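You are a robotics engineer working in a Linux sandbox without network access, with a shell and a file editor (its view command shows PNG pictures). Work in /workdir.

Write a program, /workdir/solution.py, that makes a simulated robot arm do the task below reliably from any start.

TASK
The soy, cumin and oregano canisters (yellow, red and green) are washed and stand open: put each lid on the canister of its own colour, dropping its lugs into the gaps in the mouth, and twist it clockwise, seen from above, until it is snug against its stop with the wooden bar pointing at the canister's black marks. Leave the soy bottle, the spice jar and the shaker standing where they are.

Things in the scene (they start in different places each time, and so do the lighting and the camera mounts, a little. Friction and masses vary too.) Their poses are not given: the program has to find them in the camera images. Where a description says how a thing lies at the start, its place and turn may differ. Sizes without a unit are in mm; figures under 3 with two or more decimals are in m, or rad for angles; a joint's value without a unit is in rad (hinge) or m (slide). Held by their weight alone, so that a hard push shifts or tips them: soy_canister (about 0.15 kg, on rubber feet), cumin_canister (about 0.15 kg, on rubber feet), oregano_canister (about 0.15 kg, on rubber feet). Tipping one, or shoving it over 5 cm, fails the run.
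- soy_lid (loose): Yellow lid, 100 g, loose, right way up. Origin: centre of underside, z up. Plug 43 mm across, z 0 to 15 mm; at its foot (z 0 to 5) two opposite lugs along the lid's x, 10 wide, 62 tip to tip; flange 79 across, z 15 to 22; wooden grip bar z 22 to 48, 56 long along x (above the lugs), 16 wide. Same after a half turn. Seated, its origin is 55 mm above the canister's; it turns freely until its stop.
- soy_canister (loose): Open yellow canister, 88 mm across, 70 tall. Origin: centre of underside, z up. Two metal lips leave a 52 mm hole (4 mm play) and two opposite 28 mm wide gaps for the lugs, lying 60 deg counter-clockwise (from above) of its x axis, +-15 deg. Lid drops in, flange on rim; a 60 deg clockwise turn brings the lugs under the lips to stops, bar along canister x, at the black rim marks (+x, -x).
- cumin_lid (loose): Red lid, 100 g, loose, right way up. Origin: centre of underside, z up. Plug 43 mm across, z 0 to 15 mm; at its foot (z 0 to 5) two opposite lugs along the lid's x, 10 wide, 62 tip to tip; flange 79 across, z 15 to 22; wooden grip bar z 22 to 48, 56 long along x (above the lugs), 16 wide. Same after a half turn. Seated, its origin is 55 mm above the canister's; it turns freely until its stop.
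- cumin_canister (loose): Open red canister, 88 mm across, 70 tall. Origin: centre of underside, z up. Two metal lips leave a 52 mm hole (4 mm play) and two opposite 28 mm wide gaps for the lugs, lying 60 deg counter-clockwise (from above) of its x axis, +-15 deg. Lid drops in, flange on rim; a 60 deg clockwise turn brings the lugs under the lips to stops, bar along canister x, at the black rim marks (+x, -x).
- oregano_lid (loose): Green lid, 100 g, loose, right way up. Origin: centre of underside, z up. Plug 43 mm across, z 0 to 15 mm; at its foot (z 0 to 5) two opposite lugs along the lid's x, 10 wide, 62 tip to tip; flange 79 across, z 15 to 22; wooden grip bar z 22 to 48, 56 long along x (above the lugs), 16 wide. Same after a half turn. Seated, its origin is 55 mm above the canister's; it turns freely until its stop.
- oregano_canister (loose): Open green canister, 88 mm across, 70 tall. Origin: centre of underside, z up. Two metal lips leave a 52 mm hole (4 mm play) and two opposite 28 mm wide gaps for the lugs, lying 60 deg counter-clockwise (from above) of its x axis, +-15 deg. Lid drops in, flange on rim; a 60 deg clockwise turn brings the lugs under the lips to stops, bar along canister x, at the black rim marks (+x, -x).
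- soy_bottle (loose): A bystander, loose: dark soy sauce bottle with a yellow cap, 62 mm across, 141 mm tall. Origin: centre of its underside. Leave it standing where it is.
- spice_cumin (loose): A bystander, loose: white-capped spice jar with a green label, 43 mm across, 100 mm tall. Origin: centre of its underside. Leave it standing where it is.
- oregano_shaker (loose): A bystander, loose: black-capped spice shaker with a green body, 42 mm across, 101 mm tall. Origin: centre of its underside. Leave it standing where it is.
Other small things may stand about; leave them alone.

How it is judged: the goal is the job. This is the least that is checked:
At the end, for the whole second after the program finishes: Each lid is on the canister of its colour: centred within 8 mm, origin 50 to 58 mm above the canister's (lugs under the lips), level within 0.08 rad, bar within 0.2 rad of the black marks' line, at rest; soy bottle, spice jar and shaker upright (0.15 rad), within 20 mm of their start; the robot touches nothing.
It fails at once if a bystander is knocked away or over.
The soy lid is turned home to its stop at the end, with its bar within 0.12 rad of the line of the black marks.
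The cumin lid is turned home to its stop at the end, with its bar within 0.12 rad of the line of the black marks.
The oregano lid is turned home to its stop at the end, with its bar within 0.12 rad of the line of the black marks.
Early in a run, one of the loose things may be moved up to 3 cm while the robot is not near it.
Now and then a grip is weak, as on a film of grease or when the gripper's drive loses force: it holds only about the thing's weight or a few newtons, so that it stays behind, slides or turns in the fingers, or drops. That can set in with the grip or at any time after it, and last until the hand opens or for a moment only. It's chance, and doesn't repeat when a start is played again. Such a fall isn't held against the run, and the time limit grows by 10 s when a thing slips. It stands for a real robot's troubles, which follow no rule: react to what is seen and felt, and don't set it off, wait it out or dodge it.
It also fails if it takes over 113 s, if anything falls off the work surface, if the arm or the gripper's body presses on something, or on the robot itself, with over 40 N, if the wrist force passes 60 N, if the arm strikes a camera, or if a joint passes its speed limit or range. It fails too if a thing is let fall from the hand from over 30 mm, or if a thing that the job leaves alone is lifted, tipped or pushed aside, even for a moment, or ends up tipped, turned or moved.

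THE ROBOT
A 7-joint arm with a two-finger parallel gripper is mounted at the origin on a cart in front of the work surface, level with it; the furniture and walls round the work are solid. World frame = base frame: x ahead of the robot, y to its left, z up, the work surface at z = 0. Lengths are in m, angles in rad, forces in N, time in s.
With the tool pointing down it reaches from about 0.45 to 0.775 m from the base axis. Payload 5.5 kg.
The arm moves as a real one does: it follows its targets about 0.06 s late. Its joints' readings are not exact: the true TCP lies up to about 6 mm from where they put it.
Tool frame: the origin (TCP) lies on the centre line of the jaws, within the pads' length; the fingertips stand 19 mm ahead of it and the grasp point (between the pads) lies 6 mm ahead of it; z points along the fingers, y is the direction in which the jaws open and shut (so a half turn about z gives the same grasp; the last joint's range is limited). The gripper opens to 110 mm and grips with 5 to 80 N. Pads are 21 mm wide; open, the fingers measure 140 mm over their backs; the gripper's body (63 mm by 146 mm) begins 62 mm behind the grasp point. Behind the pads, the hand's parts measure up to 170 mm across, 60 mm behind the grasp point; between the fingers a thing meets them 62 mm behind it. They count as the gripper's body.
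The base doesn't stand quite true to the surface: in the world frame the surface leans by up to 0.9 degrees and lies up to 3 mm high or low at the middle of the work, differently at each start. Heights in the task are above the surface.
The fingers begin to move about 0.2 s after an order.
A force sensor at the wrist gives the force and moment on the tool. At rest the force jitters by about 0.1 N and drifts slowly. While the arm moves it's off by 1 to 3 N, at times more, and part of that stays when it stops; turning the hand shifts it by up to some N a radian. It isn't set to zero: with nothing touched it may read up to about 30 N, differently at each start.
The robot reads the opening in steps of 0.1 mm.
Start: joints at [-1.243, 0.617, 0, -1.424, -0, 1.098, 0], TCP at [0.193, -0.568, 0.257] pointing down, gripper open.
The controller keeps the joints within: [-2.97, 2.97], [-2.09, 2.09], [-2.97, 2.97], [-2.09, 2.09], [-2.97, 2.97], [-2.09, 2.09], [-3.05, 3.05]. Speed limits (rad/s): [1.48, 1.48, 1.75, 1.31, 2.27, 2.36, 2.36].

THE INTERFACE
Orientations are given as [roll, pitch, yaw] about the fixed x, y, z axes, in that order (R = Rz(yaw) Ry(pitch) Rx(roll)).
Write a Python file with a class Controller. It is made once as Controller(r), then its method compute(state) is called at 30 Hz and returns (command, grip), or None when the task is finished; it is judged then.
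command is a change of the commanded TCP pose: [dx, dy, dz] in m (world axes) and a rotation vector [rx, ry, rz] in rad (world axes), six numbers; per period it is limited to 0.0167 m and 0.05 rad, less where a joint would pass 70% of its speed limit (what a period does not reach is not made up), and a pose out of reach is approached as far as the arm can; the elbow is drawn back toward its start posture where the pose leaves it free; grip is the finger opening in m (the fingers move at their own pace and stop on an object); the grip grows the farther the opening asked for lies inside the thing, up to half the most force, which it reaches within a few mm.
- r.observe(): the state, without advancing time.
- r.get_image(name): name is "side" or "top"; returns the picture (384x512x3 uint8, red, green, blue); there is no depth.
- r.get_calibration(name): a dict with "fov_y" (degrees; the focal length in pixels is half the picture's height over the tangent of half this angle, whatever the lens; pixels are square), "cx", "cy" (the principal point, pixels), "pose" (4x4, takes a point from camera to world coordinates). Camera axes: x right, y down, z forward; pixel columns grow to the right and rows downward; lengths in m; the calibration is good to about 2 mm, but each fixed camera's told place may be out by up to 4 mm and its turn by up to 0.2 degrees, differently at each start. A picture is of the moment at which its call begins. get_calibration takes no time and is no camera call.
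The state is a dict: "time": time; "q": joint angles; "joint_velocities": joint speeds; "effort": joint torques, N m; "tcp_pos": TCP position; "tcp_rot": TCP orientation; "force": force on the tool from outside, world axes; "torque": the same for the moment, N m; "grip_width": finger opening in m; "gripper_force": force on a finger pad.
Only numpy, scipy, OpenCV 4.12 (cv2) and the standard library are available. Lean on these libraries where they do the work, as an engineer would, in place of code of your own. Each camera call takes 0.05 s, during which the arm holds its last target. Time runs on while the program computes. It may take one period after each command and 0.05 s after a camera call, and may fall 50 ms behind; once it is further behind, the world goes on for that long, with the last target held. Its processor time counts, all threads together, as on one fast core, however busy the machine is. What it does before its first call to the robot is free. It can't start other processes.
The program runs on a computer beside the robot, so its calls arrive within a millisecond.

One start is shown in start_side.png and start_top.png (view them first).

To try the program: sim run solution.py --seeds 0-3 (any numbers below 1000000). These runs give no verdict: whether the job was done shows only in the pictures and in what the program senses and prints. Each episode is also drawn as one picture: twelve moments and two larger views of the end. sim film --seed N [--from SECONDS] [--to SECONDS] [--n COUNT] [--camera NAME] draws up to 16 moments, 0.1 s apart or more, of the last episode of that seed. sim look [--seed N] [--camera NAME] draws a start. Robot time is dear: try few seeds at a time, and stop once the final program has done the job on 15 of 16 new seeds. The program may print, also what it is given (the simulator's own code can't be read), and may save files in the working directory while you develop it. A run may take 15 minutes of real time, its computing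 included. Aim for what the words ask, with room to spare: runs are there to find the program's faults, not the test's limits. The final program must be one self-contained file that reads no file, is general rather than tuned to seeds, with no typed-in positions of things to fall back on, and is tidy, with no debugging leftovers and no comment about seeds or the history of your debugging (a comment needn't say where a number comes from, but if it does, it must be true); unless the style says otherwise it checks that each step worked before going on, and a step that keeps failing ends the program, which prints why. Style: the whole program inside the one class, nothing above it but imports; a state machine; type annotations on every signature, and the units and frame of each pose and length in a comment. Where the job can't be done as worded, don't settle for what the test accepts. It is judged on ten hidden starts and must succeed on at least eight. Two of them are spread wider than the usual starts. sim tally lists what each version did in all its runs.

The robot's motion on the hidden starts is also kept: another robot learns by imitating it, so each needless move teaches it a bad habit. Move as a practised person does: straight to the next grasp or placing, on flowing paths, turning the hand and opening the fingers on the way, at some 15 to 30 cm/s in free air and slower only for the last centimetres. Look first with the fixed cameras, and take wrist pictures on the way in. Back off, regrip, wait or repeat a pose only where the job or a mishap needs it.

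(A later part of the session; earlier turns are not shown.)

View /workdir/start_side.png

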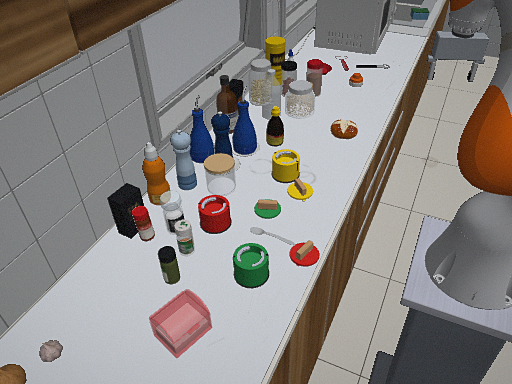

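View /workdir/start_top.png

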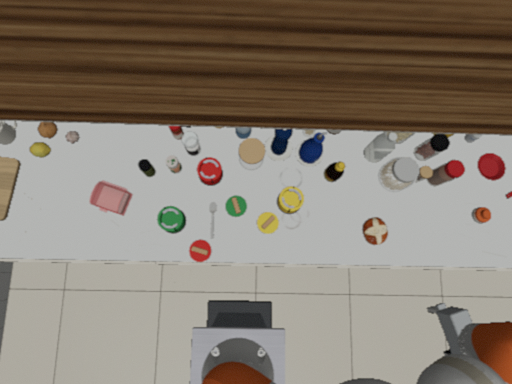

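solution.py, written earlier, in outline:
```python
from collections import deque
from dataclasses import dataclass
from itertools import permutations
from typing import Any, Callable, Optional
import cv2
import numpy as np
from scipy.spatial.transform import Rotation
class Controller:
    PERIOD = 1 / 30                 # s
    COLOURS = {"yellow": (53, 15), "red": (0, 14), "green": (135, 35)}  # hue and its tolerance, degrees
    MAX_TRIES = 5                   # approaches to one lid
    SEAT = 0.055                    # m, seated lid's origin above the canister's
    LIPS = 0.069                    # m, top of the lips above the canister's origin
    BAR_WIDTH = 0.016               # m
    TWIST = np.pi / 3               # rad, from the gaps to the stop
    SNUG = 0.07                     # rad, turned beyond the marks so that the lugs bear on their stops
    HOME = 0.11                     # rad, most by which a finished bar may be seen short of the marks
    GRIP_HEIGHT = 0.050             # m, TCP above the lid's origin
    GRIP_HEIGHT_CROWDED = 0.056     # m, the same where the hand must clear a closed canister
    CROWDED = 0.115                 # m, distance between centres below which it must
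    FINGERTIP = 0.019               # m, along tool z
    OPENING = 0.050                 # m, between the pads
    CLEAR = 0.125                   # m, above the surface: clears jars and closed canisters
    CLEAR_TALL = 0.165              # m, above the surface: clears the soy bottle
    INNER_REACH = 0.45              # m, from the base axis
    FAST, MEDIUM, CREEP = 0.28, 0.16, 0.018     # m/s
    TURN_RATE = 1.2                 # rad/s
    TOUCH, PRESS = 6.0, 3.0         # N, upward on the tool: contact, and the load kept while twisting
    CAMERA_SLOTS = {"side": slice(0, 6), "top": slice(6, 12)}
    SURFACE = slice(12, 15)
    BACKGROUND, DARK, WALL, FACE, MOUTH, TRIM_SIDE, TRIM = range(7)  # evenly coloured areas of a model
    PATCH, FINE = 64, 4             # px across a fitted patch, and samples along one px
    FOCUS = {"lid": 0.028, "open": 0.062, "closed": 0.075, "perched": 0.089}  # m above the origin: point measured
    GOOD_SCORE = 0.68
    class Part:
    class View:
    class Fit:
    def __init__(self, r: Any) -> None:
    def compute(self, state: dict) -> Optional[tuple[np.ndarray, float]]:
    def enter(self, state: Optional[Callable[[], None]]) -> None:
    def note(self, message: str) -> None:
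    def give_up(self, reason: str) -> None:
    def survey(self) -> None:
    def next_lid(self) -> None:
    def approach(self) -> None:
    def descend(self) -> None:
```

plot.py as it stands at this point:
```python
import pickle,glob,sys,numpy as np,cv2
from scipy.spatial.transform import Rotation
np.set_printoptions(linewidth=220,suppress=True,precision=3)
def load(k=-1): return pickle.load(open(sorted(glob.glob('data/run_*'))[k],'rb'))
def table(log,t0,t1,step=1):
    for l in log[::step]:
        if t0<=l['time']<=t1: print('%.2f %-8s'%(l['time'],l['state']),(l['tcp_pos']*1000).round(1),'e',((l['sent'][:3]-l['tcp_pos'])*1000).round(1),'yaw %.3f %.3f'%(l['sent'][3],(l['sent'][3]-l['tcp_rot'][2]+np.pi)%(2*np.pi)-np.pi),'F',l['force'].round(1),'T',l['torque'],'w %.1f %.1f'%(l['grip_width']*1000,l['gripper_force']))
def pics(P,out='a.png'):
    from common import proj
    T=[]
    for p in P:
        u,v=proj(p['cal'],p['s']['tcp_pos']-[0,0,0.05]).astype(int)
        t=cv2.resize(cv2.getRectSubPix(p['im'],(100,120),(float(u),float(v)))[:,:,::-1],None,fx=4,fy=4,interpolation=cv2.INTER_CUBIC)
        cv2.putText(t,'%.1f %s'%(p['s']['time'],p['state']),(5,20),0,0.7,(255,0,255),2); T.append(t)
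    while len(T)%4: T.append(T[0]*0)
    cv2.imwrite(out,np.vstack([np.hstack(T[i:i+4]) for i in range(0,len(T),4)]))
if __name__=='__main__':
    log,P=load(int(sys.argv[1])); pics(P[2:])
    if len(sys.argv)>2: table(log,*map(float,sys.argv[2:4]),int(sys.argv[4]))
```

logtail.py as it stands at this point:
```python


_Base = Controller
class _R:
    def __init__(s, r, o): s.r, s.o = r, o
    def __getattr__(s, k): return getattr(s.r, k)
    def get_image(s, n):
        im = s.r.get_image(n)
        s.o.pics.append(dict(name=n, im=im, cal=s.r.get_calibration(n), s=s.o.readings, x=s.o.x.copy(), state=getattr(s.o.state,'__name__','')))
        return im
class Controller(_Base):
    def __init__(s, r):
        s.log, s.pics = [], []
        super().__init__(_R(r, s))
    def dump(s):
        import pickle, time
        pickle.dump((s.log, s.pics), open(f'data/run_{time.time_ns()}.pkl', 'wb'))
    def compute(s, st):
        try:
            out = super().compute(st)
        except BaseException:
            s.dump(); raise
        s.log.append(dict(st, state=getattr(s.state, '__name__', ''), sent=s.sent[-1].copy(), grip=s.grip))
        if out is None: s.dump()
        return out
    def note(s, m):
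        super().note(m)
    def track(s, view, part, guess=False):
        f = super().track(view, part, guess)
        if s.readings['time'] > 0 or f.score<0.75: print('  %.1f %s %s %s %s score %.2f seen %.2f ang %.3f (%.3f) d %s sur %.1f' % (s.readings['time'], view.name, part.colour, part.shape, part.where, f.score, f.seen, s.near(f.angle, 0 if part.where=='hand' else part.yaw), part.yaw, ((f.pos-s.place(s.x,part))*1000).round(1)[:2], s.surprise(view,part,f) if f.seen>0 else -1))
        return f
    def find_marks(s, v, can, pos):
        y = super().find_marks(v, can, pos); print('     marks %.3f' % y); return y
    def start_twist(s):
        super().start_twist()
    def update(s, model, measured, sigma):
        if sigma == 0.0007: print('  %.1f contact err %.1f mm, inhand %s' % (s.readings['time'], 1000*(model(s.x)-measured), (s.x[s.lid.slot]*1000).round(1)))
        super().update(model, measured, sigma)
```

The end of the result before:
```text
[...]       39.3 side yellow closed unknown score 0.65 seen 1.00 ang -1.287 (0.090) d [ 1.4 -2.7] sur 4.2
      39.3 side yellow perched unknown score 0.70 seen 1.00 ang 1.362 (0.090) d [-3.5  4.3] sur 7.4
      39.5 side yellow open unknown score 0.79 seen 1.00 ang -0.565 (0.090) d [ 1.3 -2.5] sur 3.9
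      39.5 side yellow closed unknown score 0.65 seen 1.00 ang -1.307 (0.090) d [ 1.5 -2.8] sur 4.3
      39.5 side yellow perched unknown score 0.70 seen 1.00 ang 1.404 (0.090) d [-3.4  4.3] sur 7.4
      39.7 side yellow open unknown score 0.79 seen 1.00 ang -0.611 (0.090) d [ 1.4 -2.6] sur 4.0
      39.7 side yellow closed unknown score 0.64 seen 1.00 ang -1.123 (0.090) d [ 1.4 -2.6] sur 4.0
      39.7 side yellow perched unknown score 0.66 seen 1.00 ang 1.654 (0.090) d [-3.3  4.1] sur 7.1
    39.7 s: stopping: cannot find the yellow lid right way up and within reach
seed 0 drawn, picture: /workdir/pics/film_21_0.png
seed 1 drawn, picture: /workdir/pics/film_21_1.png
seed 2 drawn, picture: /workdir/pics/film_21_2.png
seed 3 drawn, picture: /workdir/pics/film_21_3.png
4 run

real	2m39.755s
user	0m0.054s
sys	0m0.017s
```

```bash
cd /workdir; cp solution.py v2.py; cat > snap.py <<'E'
import pickle,glob,numpy as np,io,contextlib
from v2 import Controller
out=[]
for f in sorted(glob.glob('data/run_*'))[1:]:
    log,P=pickle.load(open(f,'rb')); it=iter(P)
    class R:
        def get_calibration(s,n): return [p for p in P if p['name']==n][0]['cal']
        def get_image(s,n):
            p=next(it); assert p['name']==n
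            p.update(cov=c.cov.copy(),parts=[(q.colour,q.shape,q.yaw,q.where) for q in c.parts],cur=c.lid.colour); return p['im']
    c=Controller(R())
    with contextlib.redirect_stdout(io.StringIO()):
        for l in log: c.compute(l)
    print(f,len(P),sum('cov' in p for p in P),log[-1]['time'])
    pickle.dump((log,P),open(f,'wb'))
E
OMP_NUM_THREADS=1 python3 snap.py
sed -i "s/x=s.o.x.copy(),/x=s.o.x.copy(), cov=s.o.cov.copy(), parts=[(q.colour,q.shape,q.yaw,q.where) for q in s.o.parts], cur=s.o.lid.colour,/" logtail.py
cat > rp.py <<'E'
from plot import *
from solution import Controller
def make(p):
    class R:
        def get_calibration(s,n): return p['cal']
        def get_image(s,n): return p['im']
    c=Controller(R()); c.x=p['x'].copy(); c.cov=p['cov'].copy(); c.readings=p['s']; c.pos=p['s']['tcp_pos']; c.rot=Rotation.from_euler('xyz',p['s']['tcp_rot'])
    for q,(a,b,y,w) in zip(c.parts,p['parts']): q.shape,q.yaw,q.where=b,y,w
    c.lid,c.can=c.lids[p['cur']],c.cans[p['cur']]
    return c,c.look(p['name'])
def tile(c,v,part,f,txt=''):
    cam=c.camera(v,c.x); up=np.array([0,0,c.FOCUS[part.shape]]); corner=np.round(c.project(cam,f.pos+0.6*up))-32
    im=cv2.resize(c.cut(c.r.get_image(''),corner,64)[:,:,::-1],None,fx=4,fy=4,interpolation=cv2.INTER_CUBIC)
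    lab=cv2.resize(c.render(cam,part,f.pos+up,f.angle,corner)[...,[0,3,6]],None,fx=4,fy=4,interpolation=cv2.INTER_CUBIC)
    fr=cv2.resize(c.cut(c.unhidden(v,part,f.pos),corner,64),None,fx=4,fy=4,interpolation=0)
    im=(im*(0.6+0.4*fr[...,None])).astype(np.uint8)
    for k,col in ((0,(255,0,255)),(2,(255,255,0))):
        cv2.drawContours(im,cv2.findContours(np.uint8(lab[...,k]>0.5),cv2.RETR_LIST,1)[0],-1,col,1)
    cv2.putText(im,txt+' %.2f %.2f'%(f.score,f.seen),(2,14),0,0.5,(255,0,0),2); return im
def sheet(T,n=7,out='a.png'):
    T=T+[T[0]*0]*(-len(T)%n); cv2.imwrite(out,np.vstack([np.hstack(T[i:i+n]) for i in range(0,len(T),n)]))
if __name__=='__main__':
  T=[]
  for k in range(1,5):
    log,P=load(k)
    for p in P:
        if p['state'] in('close','carry') and p['s']['time']<32:
            c,v=make(p); f=c.track(v,c.lid); T.append(tile(c,v,c.lid,f,'%d %.1f'%(k,p['s']['time'])))
            if p['state']=='carry':
                f=c.track(v,c.can)
                if f.score<0.75: T.append(tile(c,v,c.can,f,'%d %.1f'%(k,p['s']['time'])))
  sheet(T)
E
OMP_NUM_THREADS=1 python3 rp.py
```

View /workdir/a.png

```text
data/run_1799220813669191628.pkl 21 21 29.025
data/run_1799220815401817133.pkl 21 21 29.5083
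data/run_1799220836407056348.pkl 26 26 39.7083
data/run_1799220877730547994.pkl 28 28 52.5917
```

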